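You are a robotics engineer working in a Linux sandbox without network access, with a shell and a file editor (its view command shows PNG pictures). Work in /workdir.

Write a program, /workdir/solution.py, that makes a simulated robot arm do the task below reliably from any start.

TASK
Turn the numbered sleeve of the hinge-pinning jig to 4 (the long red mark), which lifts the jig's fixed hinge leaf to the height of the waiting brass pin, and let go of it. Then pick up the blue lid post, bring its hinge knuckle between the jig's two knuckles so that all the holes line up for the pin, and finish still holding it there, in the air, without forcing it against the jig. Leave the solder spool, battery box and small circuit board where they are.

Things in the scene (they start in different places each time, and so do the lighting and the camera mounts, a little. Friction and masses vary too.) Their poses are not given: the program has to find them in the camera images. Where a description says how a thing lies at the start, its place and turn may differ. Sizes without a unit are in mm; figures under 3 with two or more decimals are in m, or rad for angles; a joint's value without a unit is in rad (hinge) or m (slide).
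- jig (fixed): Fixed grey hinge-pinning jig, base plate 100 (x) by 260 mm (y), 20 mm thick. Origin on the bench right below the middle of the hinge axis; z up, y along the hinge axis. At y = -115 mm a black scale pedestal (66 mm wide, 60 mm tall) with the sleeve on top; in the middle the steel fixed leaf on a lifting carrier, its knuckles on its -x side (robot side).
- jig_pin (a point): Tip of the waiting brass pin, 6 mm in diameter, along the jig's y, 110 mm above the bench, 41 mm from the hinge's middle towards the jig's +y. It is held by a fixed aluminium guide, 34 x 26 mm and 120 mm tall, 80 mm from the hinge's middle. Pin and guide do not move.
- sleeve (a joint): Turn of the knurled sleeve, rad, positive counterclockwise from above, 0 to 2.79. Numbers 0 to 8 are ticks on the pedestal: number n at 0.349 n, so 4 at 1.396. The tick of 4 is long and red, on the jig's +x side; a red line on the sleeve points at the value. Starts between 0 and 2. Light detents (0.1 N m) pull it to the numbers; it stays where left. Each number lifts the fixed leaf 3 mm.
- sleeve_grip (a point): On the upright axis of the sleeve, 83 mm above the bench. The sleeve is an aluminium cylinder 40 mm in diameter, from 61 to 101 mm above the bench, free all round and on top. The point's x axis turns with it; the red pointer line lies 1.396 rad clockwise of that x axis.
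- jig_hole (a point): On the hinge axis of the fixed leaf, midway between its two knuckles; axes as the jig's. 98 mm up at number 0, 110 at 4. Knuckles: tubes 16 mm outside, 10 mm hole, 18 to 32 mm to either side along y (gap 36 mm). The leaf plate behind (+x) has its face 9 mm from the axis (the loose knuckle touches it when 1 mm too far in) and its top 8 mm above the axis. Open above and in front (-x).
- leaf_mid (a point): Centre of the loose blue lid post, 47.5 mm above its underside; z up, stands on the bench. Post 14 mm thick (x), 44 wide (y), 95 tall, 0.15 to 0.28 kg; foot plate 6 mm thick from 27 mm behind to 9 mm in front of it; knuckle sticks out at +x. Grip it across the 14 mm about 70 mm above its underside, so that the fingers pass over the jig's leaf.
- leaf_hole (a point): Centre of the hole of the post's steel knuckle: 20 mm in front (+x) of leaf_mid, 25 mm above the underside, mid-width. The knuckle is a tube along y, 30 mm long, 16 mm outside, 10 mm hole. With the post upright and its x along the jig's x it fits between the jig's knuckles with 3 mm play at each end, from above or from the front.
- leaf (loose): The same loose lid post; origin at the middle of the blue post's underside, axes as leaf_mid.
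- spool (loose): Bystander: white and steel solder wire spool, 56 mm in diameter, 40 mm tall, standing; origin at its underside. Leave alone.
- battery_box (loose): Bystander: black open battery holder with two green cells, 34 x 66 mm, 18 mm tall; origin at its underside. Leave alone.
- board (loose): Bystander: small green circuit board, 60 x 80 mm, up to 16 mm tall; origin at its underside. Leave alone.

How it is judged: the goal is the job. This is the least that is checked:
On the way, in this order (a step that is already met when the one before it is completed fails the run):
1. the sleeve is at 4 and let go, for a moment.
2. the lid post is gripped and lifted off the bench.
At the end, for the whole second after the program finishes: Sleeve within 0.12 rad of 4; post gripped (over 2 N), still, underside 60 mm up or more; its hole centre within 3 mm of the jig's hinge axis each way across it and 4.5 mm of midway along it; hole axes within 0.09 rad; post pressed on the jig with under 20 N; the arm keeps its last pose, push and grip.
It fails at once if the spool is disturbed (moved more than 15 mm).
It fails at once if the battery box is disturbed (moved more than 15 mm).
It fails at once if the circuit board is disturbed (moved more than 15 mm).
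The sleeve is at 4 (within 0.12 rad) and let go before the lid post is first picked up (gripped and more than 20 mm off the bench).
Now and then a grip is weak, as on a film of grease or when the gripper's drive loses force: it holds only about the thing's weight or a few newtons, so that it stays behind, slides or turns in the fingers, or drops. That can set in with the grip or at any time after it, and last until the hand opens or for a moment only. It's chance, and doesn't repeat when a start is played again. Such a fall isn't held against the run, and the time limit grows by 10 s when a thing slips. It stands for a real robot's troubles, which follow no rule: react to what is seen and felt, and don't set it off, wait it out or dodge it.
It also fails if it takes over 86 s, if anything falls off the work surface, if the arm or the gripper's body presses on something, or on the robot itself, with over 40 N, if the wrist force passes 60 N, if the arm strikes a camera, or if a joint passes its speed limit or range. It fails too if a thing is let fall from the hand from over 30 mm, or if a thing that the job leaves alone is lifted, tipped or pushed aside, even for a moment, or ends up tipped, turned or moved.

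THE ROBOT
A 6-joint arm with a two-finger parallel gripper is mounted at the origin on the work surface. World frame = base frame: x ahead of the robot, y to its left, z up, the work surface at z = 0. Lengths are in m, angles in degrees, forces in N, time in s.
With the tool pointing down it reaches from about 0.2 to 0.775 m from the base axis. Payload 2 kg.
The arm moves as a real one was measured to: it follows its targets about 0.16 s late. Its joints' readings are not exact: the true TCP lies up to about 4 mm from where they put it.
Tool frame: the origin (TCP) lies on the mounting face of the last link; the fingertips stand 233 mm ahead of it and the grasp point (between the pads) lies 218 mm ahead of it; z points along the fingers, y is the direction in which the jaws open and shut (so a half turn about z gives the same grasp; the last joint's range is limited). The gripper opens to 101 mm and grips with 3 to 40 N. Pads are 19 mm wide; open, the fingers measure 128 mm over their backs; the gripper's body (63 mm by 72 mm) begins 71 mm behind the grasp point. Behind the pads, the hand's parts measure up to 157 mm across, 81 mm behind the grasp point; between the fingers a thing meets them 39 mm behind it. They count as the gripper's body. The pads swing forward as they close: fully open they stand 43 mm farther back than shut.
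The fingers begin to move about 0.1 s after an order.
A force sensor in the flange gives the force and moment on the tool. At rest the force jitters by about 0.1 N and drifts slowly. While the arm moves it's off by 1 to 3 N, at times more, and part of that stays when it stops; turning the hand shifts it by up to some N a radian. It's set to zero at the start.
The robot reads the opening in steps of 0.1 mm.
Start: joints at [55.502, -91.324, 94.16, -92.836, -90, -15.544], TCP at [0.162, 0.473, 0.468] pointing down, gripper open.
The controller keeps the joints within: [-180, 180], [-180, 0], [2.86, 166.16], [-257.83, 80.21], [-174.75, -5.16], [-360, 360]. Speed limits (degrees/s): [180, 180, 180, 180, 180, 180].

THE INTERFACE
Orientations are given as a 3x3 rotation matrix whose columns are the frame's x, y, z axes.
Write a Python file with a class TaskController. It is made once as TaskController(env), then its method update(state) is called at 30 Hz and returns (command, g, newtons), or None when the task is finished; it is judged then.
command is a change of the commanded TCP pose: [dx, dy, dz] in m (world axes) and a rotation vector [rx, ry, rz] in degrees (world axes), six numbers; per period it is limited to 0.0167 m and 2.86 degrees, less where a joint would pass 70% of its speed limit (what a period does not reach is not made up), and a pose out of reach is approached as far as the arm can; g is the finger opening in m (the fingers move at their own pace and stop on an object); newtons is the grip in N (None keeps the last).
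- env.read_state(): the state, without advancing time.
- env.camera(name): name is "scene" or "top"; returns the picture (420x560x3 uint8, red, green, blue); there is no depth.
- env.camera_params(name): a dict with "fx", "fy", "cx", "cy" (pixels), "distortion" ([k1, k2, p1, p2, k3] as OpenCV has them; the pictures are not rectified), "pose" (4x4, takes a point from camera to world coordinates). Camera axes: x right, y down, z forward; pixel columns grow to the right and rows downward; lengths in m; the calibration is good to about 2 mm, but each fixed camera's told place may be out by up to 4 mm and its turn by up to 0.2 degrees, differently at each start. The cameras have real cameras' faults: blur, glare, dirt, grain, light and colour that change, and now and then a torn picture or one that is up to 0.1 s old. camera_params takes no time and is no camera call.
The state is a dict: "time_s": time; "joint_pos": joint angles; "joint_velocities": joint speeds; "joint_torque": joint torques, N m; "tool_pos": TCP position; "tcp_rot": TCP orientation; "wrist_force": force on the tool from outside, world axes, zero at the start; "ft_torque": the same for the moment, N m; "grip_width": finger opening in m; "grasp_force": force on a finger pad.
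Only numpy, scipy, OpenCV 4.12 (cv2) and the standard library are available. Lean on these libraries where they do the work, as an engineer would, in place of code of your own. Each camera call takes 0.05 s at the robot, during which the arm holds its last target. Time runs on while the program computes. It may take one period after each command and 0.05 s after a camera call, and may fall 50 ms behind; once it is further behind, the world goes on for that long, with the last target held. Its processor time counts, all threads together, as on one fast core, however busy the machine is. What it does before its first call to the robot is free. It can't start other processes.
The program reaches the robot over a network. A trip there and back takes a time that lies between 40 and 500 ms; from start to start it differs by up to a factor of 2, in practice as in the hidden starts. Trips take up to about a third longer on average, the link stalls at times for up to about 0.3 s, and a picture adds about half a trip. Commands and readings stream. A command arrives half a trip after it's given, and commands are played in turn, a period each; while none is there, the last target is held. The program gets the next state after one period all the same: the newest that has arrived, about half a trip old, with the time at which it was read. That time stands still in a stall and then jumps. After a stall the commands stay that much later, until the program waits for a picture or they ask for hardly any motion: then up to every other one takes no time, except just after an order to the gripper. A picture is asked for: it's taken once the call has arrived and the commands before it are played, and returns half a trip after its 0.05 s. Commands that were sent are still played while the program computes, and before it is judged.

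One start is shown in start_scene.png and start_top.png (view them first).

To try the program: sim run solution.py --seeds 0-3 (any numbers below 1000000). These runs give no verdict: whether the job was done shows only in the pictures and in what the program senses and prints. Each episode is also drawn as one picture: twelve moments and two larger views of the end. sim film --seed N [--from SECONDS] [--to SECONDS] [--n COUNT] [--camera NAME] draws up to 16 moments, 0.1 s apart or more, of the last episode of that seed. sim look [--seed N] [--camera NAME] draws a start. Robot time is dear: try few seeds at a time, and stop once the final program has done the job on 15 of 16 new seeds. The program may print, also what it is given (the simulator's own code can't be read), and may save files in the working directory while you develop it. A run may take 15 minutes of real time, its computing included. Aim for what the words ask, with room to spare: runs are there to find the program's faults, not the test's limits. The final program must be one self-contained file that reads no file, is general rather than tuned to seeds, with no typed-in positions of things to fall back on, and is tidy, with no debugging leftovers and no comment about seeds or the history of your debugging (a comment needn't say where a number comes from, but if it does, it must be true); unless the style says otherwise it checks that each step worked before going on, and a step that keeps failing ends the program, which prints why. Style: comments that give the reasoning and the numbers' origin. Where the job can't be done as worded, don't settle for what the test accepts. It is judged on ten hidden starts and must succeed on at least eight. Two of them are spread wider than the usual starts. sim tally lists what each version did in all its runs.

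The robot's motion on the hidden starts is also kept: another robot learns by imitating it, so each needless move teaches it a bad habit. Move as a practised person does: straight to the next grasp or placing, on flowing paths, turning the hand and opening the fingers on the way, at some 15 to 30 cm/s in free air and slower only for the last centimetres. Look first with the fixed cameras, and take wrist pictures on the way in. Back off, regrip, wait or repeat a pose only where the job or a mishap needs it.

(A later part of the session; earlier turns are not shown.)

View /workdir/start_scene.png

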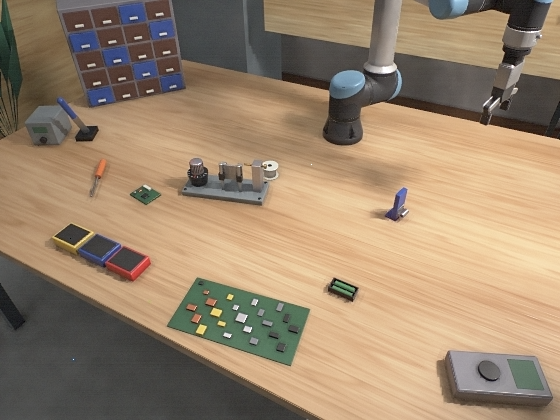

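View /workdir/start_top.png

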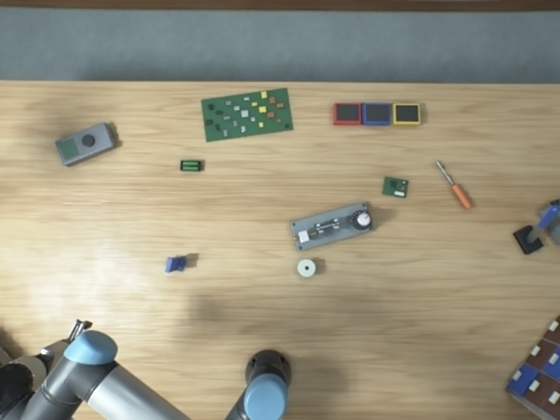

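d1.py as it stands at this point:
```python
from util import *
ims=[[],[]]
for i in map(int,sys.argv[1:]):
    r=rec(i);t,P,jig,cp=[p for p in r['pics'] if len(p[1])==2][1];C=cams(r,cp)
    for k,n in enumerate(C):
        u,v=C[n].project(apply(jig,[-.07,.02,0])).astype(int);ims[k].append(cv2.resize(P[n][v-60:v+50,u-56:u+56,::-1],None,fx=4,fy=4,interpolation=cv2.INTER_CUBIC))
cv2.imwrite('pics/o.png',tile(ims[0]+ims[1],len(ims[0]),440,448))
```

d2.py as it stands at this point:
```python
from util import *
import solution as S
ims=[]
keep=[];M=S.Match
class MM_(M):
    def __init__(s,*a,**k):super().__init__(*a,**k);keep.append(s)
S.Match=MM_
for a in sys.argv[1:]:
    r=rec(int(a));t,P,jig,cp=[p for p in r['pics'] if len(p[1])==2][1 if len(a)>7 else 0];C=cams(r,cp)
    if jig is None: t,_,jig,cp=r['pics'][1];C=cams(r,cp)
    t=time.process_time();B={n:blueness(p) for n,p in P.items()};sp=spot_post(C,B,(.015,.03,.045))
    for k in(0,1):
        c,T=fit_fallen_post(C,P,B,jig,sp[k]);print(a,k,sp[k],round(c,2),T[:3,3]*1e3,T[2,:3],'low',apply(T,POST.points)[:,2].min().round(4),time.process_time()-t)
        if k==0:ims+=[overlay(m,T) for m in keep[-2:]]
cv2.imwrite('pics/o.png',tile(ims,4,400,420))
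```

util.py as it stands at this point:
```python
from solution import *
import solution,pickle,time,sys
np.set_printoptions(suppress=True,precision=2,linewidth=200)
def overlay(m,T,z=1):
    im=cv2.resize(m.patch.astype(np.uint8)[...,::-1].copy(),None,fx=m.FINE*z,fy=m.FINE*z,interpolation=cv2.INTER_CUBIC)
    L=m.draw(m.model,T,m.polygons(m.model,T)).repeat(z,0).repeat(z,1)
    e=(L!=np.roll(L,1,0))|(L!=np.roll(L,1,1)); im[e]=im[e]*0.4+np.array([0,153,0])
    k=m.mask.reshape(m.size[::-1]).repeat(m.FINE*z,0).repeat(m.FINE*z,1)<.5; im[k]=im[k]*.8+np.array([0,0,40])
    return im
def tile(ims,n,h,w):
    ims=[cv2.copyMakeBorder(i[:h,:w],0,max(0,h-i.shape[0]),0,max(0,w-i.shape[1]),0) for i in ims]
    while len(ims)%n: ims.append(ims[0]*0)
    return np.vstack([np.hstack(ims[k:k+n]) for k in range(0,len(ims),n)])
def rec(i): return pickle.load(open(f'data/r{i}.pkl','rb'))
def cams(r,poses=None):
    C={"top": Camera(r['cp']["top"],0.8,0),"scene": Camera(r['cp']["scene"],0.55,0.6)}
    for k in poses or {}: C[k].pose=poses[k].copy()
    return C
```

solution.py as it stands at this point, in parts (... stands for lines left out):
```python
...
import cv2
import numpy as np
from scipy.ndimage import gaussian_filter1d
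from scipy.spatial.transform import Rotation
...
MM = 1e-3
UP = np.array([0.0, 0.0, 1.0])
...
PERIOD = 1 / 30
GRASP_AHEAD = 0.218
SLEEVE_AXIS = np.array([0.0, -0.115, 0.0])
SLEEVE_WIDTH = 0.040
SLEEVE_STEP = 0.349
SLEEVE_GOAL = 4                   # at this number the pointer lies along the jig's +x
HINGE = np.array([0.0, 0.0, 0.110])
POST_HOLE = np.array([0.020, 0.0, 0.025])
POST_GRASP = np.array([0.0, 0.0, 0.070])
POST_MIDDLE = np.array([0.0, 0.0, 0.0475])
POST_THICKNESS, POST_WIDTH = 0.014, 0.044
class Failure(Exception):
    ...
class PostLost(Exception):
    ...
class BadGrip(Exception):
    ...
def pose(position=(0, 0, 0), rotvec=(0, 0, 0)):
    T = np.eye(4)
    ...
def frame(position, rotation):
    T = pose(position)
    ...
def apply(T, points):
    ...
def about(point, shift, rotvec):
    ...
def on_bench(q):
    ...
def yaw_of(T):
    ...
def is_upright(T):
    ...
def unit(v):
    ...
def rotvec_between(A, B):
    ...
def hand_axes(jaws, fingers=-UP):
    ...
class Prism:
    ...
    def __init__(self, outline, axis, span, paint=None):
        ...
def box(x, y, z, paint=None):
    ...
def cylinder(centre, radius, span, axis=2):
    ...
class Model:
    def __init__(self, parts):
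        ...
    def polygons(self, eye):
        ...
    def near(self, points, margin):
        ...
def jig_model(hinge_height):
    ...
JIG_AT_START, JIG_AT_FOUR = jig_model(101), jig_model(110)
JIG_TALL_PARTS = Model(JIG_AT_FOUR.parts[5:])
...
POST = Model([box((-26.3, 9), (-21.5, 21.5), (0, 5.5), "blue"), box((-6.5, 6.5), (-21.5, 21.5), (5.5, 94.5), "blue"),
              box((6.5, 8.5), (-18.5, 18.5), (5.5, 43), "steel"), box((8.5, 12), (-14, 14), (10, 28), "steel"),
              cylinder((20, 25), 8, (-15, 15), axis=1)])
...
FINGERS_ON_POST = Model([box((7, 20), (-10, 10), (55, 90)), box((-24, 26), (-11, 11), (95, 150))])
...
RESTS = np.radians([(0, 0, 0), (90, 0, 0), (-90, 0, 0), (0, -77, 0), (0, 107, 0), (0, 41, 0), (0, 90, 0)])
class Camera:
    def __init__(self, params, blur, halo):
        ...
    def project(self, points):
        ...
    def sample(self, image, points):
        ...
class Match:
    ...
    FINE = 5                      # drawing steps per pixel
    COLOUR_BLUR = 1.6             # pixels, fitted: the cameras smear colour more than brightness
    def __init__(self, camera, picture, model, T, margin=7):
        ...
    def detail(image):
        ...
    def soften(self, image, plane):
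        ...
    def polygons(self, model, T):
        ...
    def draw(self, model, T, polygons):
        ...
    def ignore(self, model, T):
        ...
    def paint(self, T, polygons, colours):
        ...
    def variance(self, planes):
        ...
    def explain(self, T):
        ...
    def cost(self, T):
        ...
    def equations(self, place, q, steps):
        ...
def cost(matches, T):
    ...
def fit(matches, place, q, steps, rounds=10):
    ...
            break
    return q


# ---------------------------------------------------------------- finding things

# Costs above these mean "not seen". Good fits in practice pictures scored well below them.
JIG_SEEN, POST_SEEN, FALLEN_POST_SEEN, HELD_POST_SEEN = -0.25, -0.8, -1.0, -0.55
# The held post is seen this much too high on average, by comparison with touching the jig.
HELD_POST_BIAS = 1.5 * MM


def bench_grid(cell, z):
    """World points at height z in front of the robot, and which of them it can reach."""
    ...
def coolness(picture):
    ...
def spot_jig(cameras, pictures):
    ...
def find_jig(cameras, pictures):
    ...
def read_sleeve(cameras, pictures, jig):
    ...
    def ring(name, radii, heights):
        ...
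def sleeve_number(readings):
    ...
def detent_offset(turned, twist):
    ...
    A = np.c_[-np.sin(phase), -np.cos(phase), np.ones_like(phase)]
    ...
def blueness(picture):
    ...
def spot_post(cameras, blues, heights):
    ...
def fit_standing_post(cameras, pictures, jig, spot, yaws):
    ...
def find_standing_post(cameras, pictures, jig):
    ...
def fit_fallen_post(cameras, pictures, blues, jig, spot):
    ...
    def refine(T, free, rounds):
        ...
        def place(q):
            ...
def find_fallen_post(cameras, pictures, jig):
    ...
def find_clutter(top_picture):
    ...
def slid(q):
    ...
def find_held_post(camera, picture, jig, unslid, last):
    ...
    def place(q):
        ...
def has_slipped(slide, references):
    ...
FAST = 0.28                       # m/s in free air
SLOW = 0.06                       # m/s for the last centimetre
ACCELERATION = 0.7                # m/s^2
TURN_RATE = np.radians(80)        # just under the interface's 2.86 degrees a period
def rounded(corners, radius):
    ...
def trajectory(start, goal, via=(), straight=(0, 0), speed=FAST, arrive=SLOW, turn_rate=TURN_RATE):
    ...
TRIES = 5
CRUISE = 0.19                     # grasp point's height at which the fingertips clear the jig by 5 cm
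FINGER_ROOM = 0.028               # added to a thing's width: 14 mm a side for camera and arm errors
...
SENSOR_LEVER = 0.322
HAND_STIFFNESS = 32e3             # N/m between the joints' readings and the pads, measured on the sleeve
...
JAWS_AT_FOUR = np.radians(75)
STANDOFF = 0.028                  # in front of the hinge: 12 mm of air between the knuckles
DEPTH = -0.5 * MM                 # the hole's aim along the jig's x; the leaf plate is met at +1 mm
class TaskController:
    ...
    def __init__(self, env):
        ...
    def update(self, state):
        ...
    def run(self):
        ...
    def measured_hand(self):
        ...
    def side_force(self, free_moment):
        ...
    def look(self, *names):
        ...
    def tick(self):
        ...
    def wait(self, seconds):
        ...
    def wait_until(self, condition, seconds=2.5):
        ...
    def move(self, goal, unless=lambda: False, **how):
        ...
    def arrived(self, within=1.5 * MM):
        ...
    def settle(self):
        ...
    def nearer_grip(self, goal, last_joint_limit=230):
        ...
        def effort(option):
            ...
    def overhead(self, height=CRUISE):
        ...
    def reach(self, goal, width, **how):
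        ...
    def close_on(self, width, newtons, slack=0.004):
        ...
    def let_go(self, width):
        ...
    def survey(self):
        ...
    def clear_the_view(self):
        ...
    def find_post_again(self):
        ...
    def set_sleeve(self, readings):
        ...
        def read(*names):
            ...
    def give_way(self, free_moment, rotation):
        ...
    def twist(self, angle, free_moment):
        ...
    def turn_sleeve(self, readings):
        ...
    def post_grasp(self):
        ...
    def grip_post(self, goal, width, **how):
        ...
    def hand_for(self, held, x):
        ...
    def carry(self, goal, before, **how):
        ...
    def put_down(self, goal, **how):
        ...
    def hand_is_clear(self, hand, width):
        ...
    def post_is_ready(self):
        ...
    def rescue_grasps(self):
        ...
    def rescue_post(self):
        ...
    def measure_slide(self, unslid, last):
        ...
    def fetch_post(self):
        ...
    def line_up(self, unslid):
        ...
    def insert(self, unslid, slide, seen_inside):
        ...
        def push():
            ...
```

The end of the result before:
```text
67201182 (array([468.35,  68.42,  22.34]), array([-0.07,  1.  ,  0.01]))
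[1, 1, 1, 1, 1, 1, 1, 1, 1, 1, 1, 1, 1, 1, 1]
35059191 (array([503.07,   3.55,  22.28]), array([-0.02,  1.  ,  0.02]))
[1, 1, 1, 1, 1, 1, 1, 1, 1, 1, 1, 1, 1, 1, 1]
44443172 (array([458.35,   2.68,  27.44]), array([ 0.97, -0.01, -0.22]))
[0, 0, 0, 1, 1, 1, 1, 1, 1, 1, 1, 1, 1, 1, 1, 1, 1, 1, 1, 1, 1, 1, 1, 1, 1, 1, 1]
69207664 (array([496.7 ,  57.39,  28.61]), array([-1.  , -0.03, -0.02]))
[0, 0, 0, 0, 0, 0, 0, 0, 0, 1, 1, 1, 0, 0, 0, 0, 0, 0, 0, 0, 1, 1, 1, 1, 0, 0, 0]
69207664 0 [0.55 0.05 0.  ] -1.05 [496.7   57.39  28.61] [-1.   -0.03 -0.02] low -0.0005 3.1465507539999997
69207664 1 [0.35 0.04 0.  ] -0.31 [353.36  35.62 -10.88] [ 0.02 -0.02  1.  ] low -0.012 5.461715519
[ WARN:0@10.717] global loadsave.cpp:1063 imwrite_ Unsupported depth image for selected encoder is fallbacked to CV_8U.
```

```bash
cd /workdir; sed -i 's/= -0.25, -0.8, -1.0, -0.55/= -0.25, -0.8, -0.8, -0.55/' solution.py; (cat solution.py dev.py; echo "PROBE=False;DROP=[.9,1.2,1.5]") > x.py; sim run x.py --seeds 16-19;  (cat solution.py dev.py; echo "PROBE=False;DROP=[2.6,3.7]") > x.py; sim run x.py --seeds 20-22
```

```text
seed 16: ran (39.79 s, 1.97 s of it while the program computed)
  peaks (forces smoothed over 0.04 s; joint_speed as a share of its limit): {'wrist_N': 13.21, 'joint_speed': 0.57}
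  printed:
     sleeve ['top', 'scene'] [18.] t=0.0
     clicks amp 0.135 res 0.010 -0.6
     jig [603.31 -35.48] -5 shift [-1.53  2.51] post [392.45 380.88] -51
     sleeve ['top'] [79.] t=10.8
     forced drop t=13.0 [0.46 0.16 0.15]
    Recovering: the grip gave way, so the post goes back to be gripped afresh.
    Recovering: the post slipped out of the fingers.
     standing -0.05 [386.3 370.4   0. ] t=14.9
     fallen -2.22 [471.32  59.17  21.54] up [-0.08  1.    0.03] t=18.4
     standing -2.22 [395.11 380.01   0.  ] t=31.1
     held t=36.2 [ 1.56 -1.09 -0.48] cost -1.14 grip 33.9
     held t=37.9 [ 0.01 -2.58  0.34] cost -1.15 grip 33.9
    Done: the sleeve is at 4 and the post is held in line with the pin.
     finished t=38.3
     rec 67201383
seed 17: ran (42.62 s, 1.88 s of it while the program computed)
  peaks (forces smoothed over 0.04 s; joint_speed as a share of its limit): {'wrist_N': 15.77, 'joint_speed': 0.6}
  printed:
     sleeve ['top', 'scene'] [8.] t=0.0
     clicks amp 0.129 res 0.012 8.9
     jig [ 665.47 -127.62] -5 shift [ 0.06 -1.36] post [442.49 195.71] -45
     sleeve ['top'] [75.] t=11.9
     forced drop t=13.8 [0.5  0.07 0.15]
    Recovering: the grip gave way, so the post goes back to be gripped afresh.
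    Recovering: the post slipped out of the fingers.
     standing -0.02 [449.21 195.3    0.  ] t=15.7
     fallen -2.01 [504.28  -6.16  24.55] up [-0.    1.   -0.01] t=19.1
     standing -1.92 [444.41 195.21   0.  ] t=33.9
     held t=38.9 [-0.96 -0.47  0.73] cost -1.93 grip 33.0
     held t=40.6 [-0.39 -1.15 -0.69] cost -2.14 grip 33.0
    Done: the sleeve is at 4 and the post is held in line with the pin.
     finished t=41.1
     rec 35059411
seed 18: stopped at 35.66 s: the arm or the gripper's body pressed on something with over 40 N (35.66 s, 3.47 s of it while the program computed)
  peaks (forces smoothed over 0.04 s; joint_speed as a share of its limit): {'wrist_N': 18.57, 'joint_speed': 0.7}
  printed:
     sleeve ['top', 'scene'] [41.] t=0.0
     clicks amp 0.131 res 0.011 1.2
     jig [575.83   2.77] -15 shift [-3.01 -0.76] post [398.57 262.45] 18
     sleeve ['top'] [75.] t=9.9
     forced drop t=12.2 [0.52 0.02 0.15]
    Recovering: the grip gave way, so the post goes back to be gripped afresh.
    Recovering: the post slipped out of the fingers.
     standing -0.04 [401.63 268.25   0.  ] t=14.1
     fallen -1.62 [459.23   1.18  28.87] up [ 0.98 -0.02 -0.21] t=17.1
     fallen -1.35 [433.52 295.59  28.35] up [ 0.99 -0.09 -0.15] t=30.7
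seed 19: ran (71.82 s, 10.26 s of it while the program computed)
  peaks (forces smoothed over 0.04 s; joint_speed as a share of its limit): {'wrist_N': 18.44, 'joint_speed': 0.57}
  printed:
     sleeve ['top', 'scene'] [18.] t=0.0
     clicks amp 0.139 res 0.014 -0.8
     jig [585.93  32.4 ] -15 shift [-3.16 -0.43] post [491.58 417.52] -50
     sleeve ['top'] [80.] t=10.5
     forced drop t=12.8 [0.5  0.1  0.15]
    Recovering: the grip gave way, so the post goes back to be gripped afresh.
    Recovering: the post slipped out of the fingers.
     standing -0.07 [485.1  412.01   0.  ] t=14.7
     fallen -1.06 [496.43  57.75  28.49] up [-1.   -0.01 -0.03] t=17.7
     fallen -1.94 [458.91 431.96  32.95] up [-0.96 -0.02 -0.26] t=32.1
     fallen -1.88 [449.76 435.62  32.61] up [-0.97 -0.01 -0.26] t=41.4
     fallen -1.88 [449.66 435.53  32.55] up [-0.97  0.   -0.25] t=50.0
     fallen -1.89 [449.78 435.6   33.55] up [-0.96 -0.01 -0.28] t=59.2
     fallen -1.90 [449.86 435.68  33.83] up [-0.96 -0.01 -0.28] t=67.9
    Stopped: the post keeps slipping or will not line up.
     rec 69207679
seed 16 drawn, picture: /workdir/pics/film_69_16.png
seed 17 drawn, picture: /workdir/pics/film_69_17.png
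seed 18 drawn, picture: /workdir/pics/film_69_18.png
seed 19 drawn, picture: /workdir/pics/film_69_19.png
4 run
seed 20: ran (81.26 s, 5.85 s of it while the program computed)
  peaks (forces smoothed over 0.04 s; joint_speed as a share of its limit): {'wrist_N': 30.95, 'joint_speed': 0.68}
  printed:
     sleeve ['top', 'scene'] [14.] t=0.0
     clicks amp 0.131 res 0.023 -2.2
     jig [454.69 -82.13] 1 shift [-1.42  4.83] post [380.67 330.29] -126
     sleeve ['top'] [67.] t=10.6
     sleeve ['top', 'scene'] [68.] t=13.0
     forced drop t=18.8 [ 0.41 -0.08  0.15]
     held t=18.8 [-2.06  0.28  0.78] cost -2.15 grip 33.4
    Recovering: the grip gave way, so the post goes back to be gripped afresh.
    Recovering: the post slipped out of the fingers.
     standing -0.01 [378.31 329.57   0.  ] t=20.7
     fallen -0.95 [362.99 -85.23  18.49] up [-0.99  0.04 -0.12] t=24.2
    Recovering: the post slipped out of the fingers.
     fallen -1.05 [342.39 318.18  20.25] up [ 0.97 -0.08  0.22] t=39.0
     standing -0.72 [387.56 337.78   0.  ] t=50.6
     fallen -0.91 [403.24 351.04  -3.84] up [0.14 0.1  0.98] t=52.9
    Recovering: the fingers did not close on the post.
     standing -0.27 [381.65 338.31   0.  ] t=58.7
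     fallen -2.43 [421.21 306.55  22.78] up [ 0.01  1.   -0.01] t=60.9
     standing -2.09 [382.32 330.83   0.  ] t=71.2
     held t=77.6 [2.97 0.09 0.23] cost -2.15 grip 32.9
     held t=79.2 [3.08 0.24 0.  ] cost -1.98 grip 32.9
    Done: the sleeve is at 4 and the post is held in line with the pin.
     finished t=79.8
     rec 66656797
seed 21: ran (46.75 s, 3.65 s of it while the program computed)
  peaks (forces smoothed over 0.04 s; joint_speed as a share of its limit): {'wrist_N': 18.28, 'joint_speed': 0.7}
  printed:
     sleeve ['top', 'scene'] [20.] t=0.0
     clicks amp 0.134 res 0.014 -0.4
     jig [ 645.3  -101.01] -14 shift [-3.03 -0.28] post [562.05 247.91] -87
     sleeve ['top'] [75.] t=10.9
     held t=14.3 [0.27 0.68 0.09] cost -1.92 grip 34.4
     forced drop t=14.8 [ 0.6  -0.09  0.15]
    Recovering: the grip gave way, so the post goes back to be gripped afresh.
    Recovering: the post slipped out of the fingers.
     standing -0.03 [557.36 245.77   0.  ] t=16.7
     fallen -0.86 [541.61 -81.36  34.78] up [ 0.99 -0.1   0.05] t=20.4
    Recovering: the fingers did not close on the post.
     fallen -1.11 [542.14 -86.56  21.44] up [ 0.99  0.13 -0.03] t=31.4
    Stopped: the hand cannot reach its target.
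     rec 62439452
seed 22: ran (43.11 s, 2.03 s of it while the program computed)
  peaks (forces smoothed over 0.04 s; joint_speed as a share of its limit): {'wrist_N': 12.66, 'joint_speed': 0.68}
  printed:
     sleeve ['top', 'scene'] [18.] t=0.0
     clicks amp 0.124 res 0.014 -0.5
     jig [615.8  -73.82] 5 shift [0.72 2.36] post [517.19 399.44] -10
     sleeve ['top'] [79.] t=11.0
     forced drop t=14.6 [ 0.57 -0.08  0.15]
     held None
    Recovering: the grip gave way, so the post goes back to be gripped afresh.
    Recovering: the post slipped out of the fingers.
     standing -0.02 [519.79 402.84   0.  ] t=16.9
     fallen -1.05 [529.4  -87.88  15.12] up [1.   0.02 0.06] t=20.5
     standing -1.77 [522.47 401.99   0.  ] t=33.6
     held t=39.5 [-1.49  0.46  0.59] cost -1.94 grip 34.7
     held t=41.2 [-1.77 -0.66  0.38] cost -1.88 grip 34.7
    Done: the sleeve is at 4 and the post is held in line with the pin.
     finished t=41.6
     rec 1845415
seed 20 drawn, picture: /workdir/pics/film_72_20.png
seed 21 drawn, picture: /workdir/pics/film_72_21.png
seed 22 drawn, picture: /workdir/pics/film_72_22.png
3 run
```

View /workdir/pics/film_69_18.png

```bash
cd /workdir; python3 d1.py 66656797 62439452 1845415 69207679; cp pics/o.png pics/o2.png; python3 d2.py 66656797 62439452 1845415; sim film --seed 19 --from 33 --to 41 --n 8; cat > lj.py <<'E'
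from util import *
r=rec(int(sys.argv[1]));a,b,k=float(sys.argv[2]),float(sys.argv[3]),int(sys.argv[4])
for i,(h,g,n,s) in enumerate(r['log']):
    if a<s['time_s']<b and i%k==0: print(round(s['time_s'],1),(h[:3,3]*1e3).round(),h[:3,2],round(g*1e3),'err',((s['tool_pos']+.218*s['tcp_rot'][:,2]-h[:3,3])*1e3).round(),round(s['grip_width']*1e3,1),s['wrist_force'].round(),s['joint_pos'].round())
E
python3 lj.py 62439452 34 47 12
```

View /workdir/pics/o2.png

View /workdir/pics/o.png

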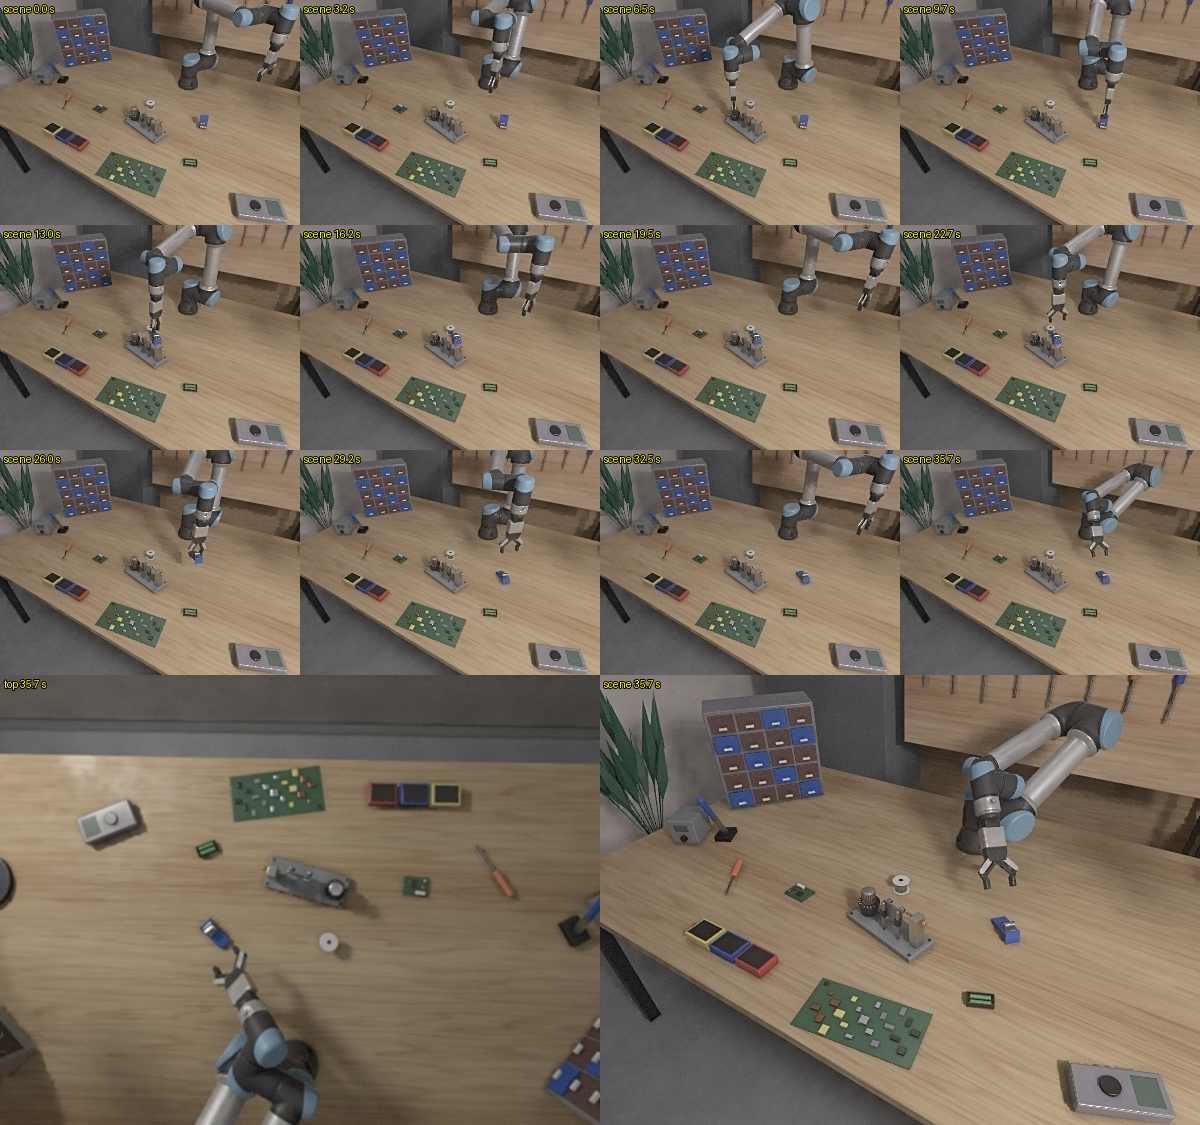

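```text
66656797 0 [0.39 0.34 0.  ] -2.45 [380.4  329.94   0.06] [ 0.01 -0.    1.  ] low -0.0002 1.827061532
66656797 1 [ 0.48 -0.02  0.  ] -0.21 [447.22  -6.36  51.5 ] [0.98 0.11 0.14] low 0.0232 4.309133449
62439452 0 [ 0.49 -0.04  0.  ] -0.86 [541.61 -81.36  34.78] [ 0.99 -0.1   0.05] low 0.0066 1.9651411829999992
62439452 1 [ 0.7  -0.03  0.  ] -0.18 [690.92 -61.79  33.47] [0.87 0.04 0.48] low 0.0097 4.845702773999999
1845415 0 [0.51 0.4  0.  ] -3.07 [518.22 400.86   1.89] [-0.01  0.02  1.  ] low 0.0015 2.409250834
1845415 1 [ 0.36 -0.07  0.  ] -0.69 [312.99 -91.14  21.31] [ 0.96 -0.12  0.24] low -0.0065 4.886511337
picture: /workdir/pics/part_0_19.png
34.1 [193. 387. 239.] [ 0.11  0.05 -0.99] 72 err [-25.  70.   9.] 72.0 [-0.  2. -0.] [ 54. -94.  97. -94. -90. -15.]
34.6 [220. 313. 230.] [ 0.22  0.07 -0.97] 72 err [-25.  72.  10.] 72.0 [-0. -1. -0.] [  47. -105.  110. -101.  -93.  -11.]
35.0 [247. 238. 220.] [ 0.33  0.06 -0.94] 72 err [-26.  74.  10.] 72.0 [-0. -0.  2.] [  38. -117.  120. -106.  -95.   -8.]
35.3 [274. 163. 210.] [ 0.43  0.04 -0.9 ] 72 err [-27.  77.  10.] 72.0 [0. 0. 1.] [  26. -128.  129. -110.  -95.   -9.]
35.7 [300.  89. 200.] [ 0.52 -0.01 -0.85] 72 err [-27.  75.  10.] 72.0 [1. 0. 1.] [   7. -140.  137. -113.  -91.  -15.]
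36.1 [336.  22. 178.] [ 0.59 -0.08 -0.8 ] 72 err [-37.  71.  23.] 72.0 [ 1. -3.  1.] [ -19. -153.  143. -110.  -81.  -27.]
36.5 [388. -15. 130.] [ 0.64 -0.17 -0.75] 72 err [-50.  36.  47.] 72.0 [ 1. -1.  2.] [ -41. -157.  150. -115.  -71.  -32.]
36.9 [441. -37.  75.] [ 0.67 -0.26 -0.7 ] 72 err [-55.  22.  58.] 72.0 [ 1. -2.  1.] [ -35. -138.  159. -151.  -77.  -14.]
37.3 [484. -54.  31.] [ 0.67 -0.28 -0.69] 72 err [-47.  19.  50.] 72.0 [ 0. -2.  1.] [ -25.  -98.  161. -199.  -87.    5.]
37.8 [490. -57.  25.] [ 0.67 -0.28 -0.69] 0 err [-8.  3.  8.] 72.0 [ 0. -2.  1.] [ -23.  -73.  157. -220.  -90.   10.]
38.1 [490. -57.  25.] [ 0.67 -0.28 -0.69] 0 err [-2.  1.  2.] 53.2 [ 1. -2.  1.] [ -23.  -71.  156. -222.  -90.   10.]
38.6 [490. -57.  56.] [ 0.67 -0.27 -0.69] 0 err [ -2.   1. -29.] 41.5 [-1. -2.  5.] [ -23.  -71.  156. -222.  -90.   10.]
39.0 [492. -50. 122.] [ 0.6  -0.21 -0.77] 0 err [ -3.  -6. -63.] 41.2 [-1. -3. -2.] [ -23.  -82.  155. -208.  -89.   12.]
39.3 [503.   2. 154.] [ 0.56 -0.12 -0.82] 0 err [-12. -51. -34.] 41.2 [-0. -2. -3.] [ -23. -101.  147. -176.  -88.   30.]
39.8 [517.  65. 155.] [ 0.54 -0.01 -0.84] 0 err [-15. -62.   0.] 41.2 [ 0. -3. -0.] [ -17. -105.  138. -158.  -87.   58.]
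40.1 [531. 128. 155.] [ 0.55  0.11 -0.83] 0 err [-16. -65.   3.] 41.2 [-1. -3. -1.] [ -12. -103.  135. -154.  -84.   83.]
40.6 [546. 192. 154.] [ 0.59  0.21 -0.78] 0 err [-15. -61.   4.] 41.2 [-1. -1. -3.] [  -7.  -99.  133. -157.  -80.  110.]
41.0 [557. 245. 128.] [ 0.64  0.28 -0.71] 0 err [-13. -53.  28.] 41.2 [-1. -1. -2.] [  -1.  -95.  133. -165.  -77.  136.]
41.4 [557. 245.  96.] [ 0.65  0.29 -0.7 ] 0 err [-1. -3. 32.] 41.2 [-0.  1. -2.] [   3.  -86.  135. -183.  -76.  161.]
41.8 [557. 245.  66.] [ 0.65  0.29 -0.7 ] 0 err [-1. -0. 31.] 43.5 [-1.  0. -1.] [   3.  -80.  138. -192.  -76.  165.]
42.2 [557. 245.  60.] [ 0.65  0.29 -0.7 ] 0 err [-1. -0.  8.] 43.5 [-1.  0. -2.] [   3.  -75.  139. -198.  -76.  165.]
42.6 [557. 245.  60.] [ 0.65  0.29 -0.7 ] 0 err [-1. -0.  4.] 43.5 [-2. -1.  5.] [   3.  -74.  139. -199.  -76.  165.]
43.0 [557. 245.  60.] [ 0.65  0.29 -0.7 ] 0 err [-1. -0.  4.] 43.5 [-2. -1.  5.] [   3.  -74.  139. -199.  -76.  165.]
43.4 [557. 245.  60.] [ 0.65  0.29 -0.7 ] 0 err [-1. -0.  4.] 43.5 [-2. -1.  5.] [   3.  -74.  139. -199.  -76.  165.]
43.8 [557. 245.  60.] [ 0.65  0.29 -0.7 ] 0 err [-1. -0.  4.] 43.5 [-2. -1.  6.] [   3.  -74.  139. -199.  -76.  165.]
44.1 [557. 245.  60.] [ 0.65  0.29 -0.7 ] 0 err [1. 0. 1.] 43.6 [-4. -2. 14.] [   3.  -73.  139. -199.  -75.  165.]
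44.6 [557. 245.  60.] [ 0.65  0.29 -0.7 ] 0 err [1. 0. 1.] 43.6 [-5. -2. 15.] [   3.  -73.  139. -199.  -75.  165.]
45.0 [557. 245.  60.] [ 0.65  0.29 -0.7 ] 0 err [1. 0. 1.] 43.6 [-4. -2. 15.] [   3.  -73.  139. -199.  -75.  165.]
```

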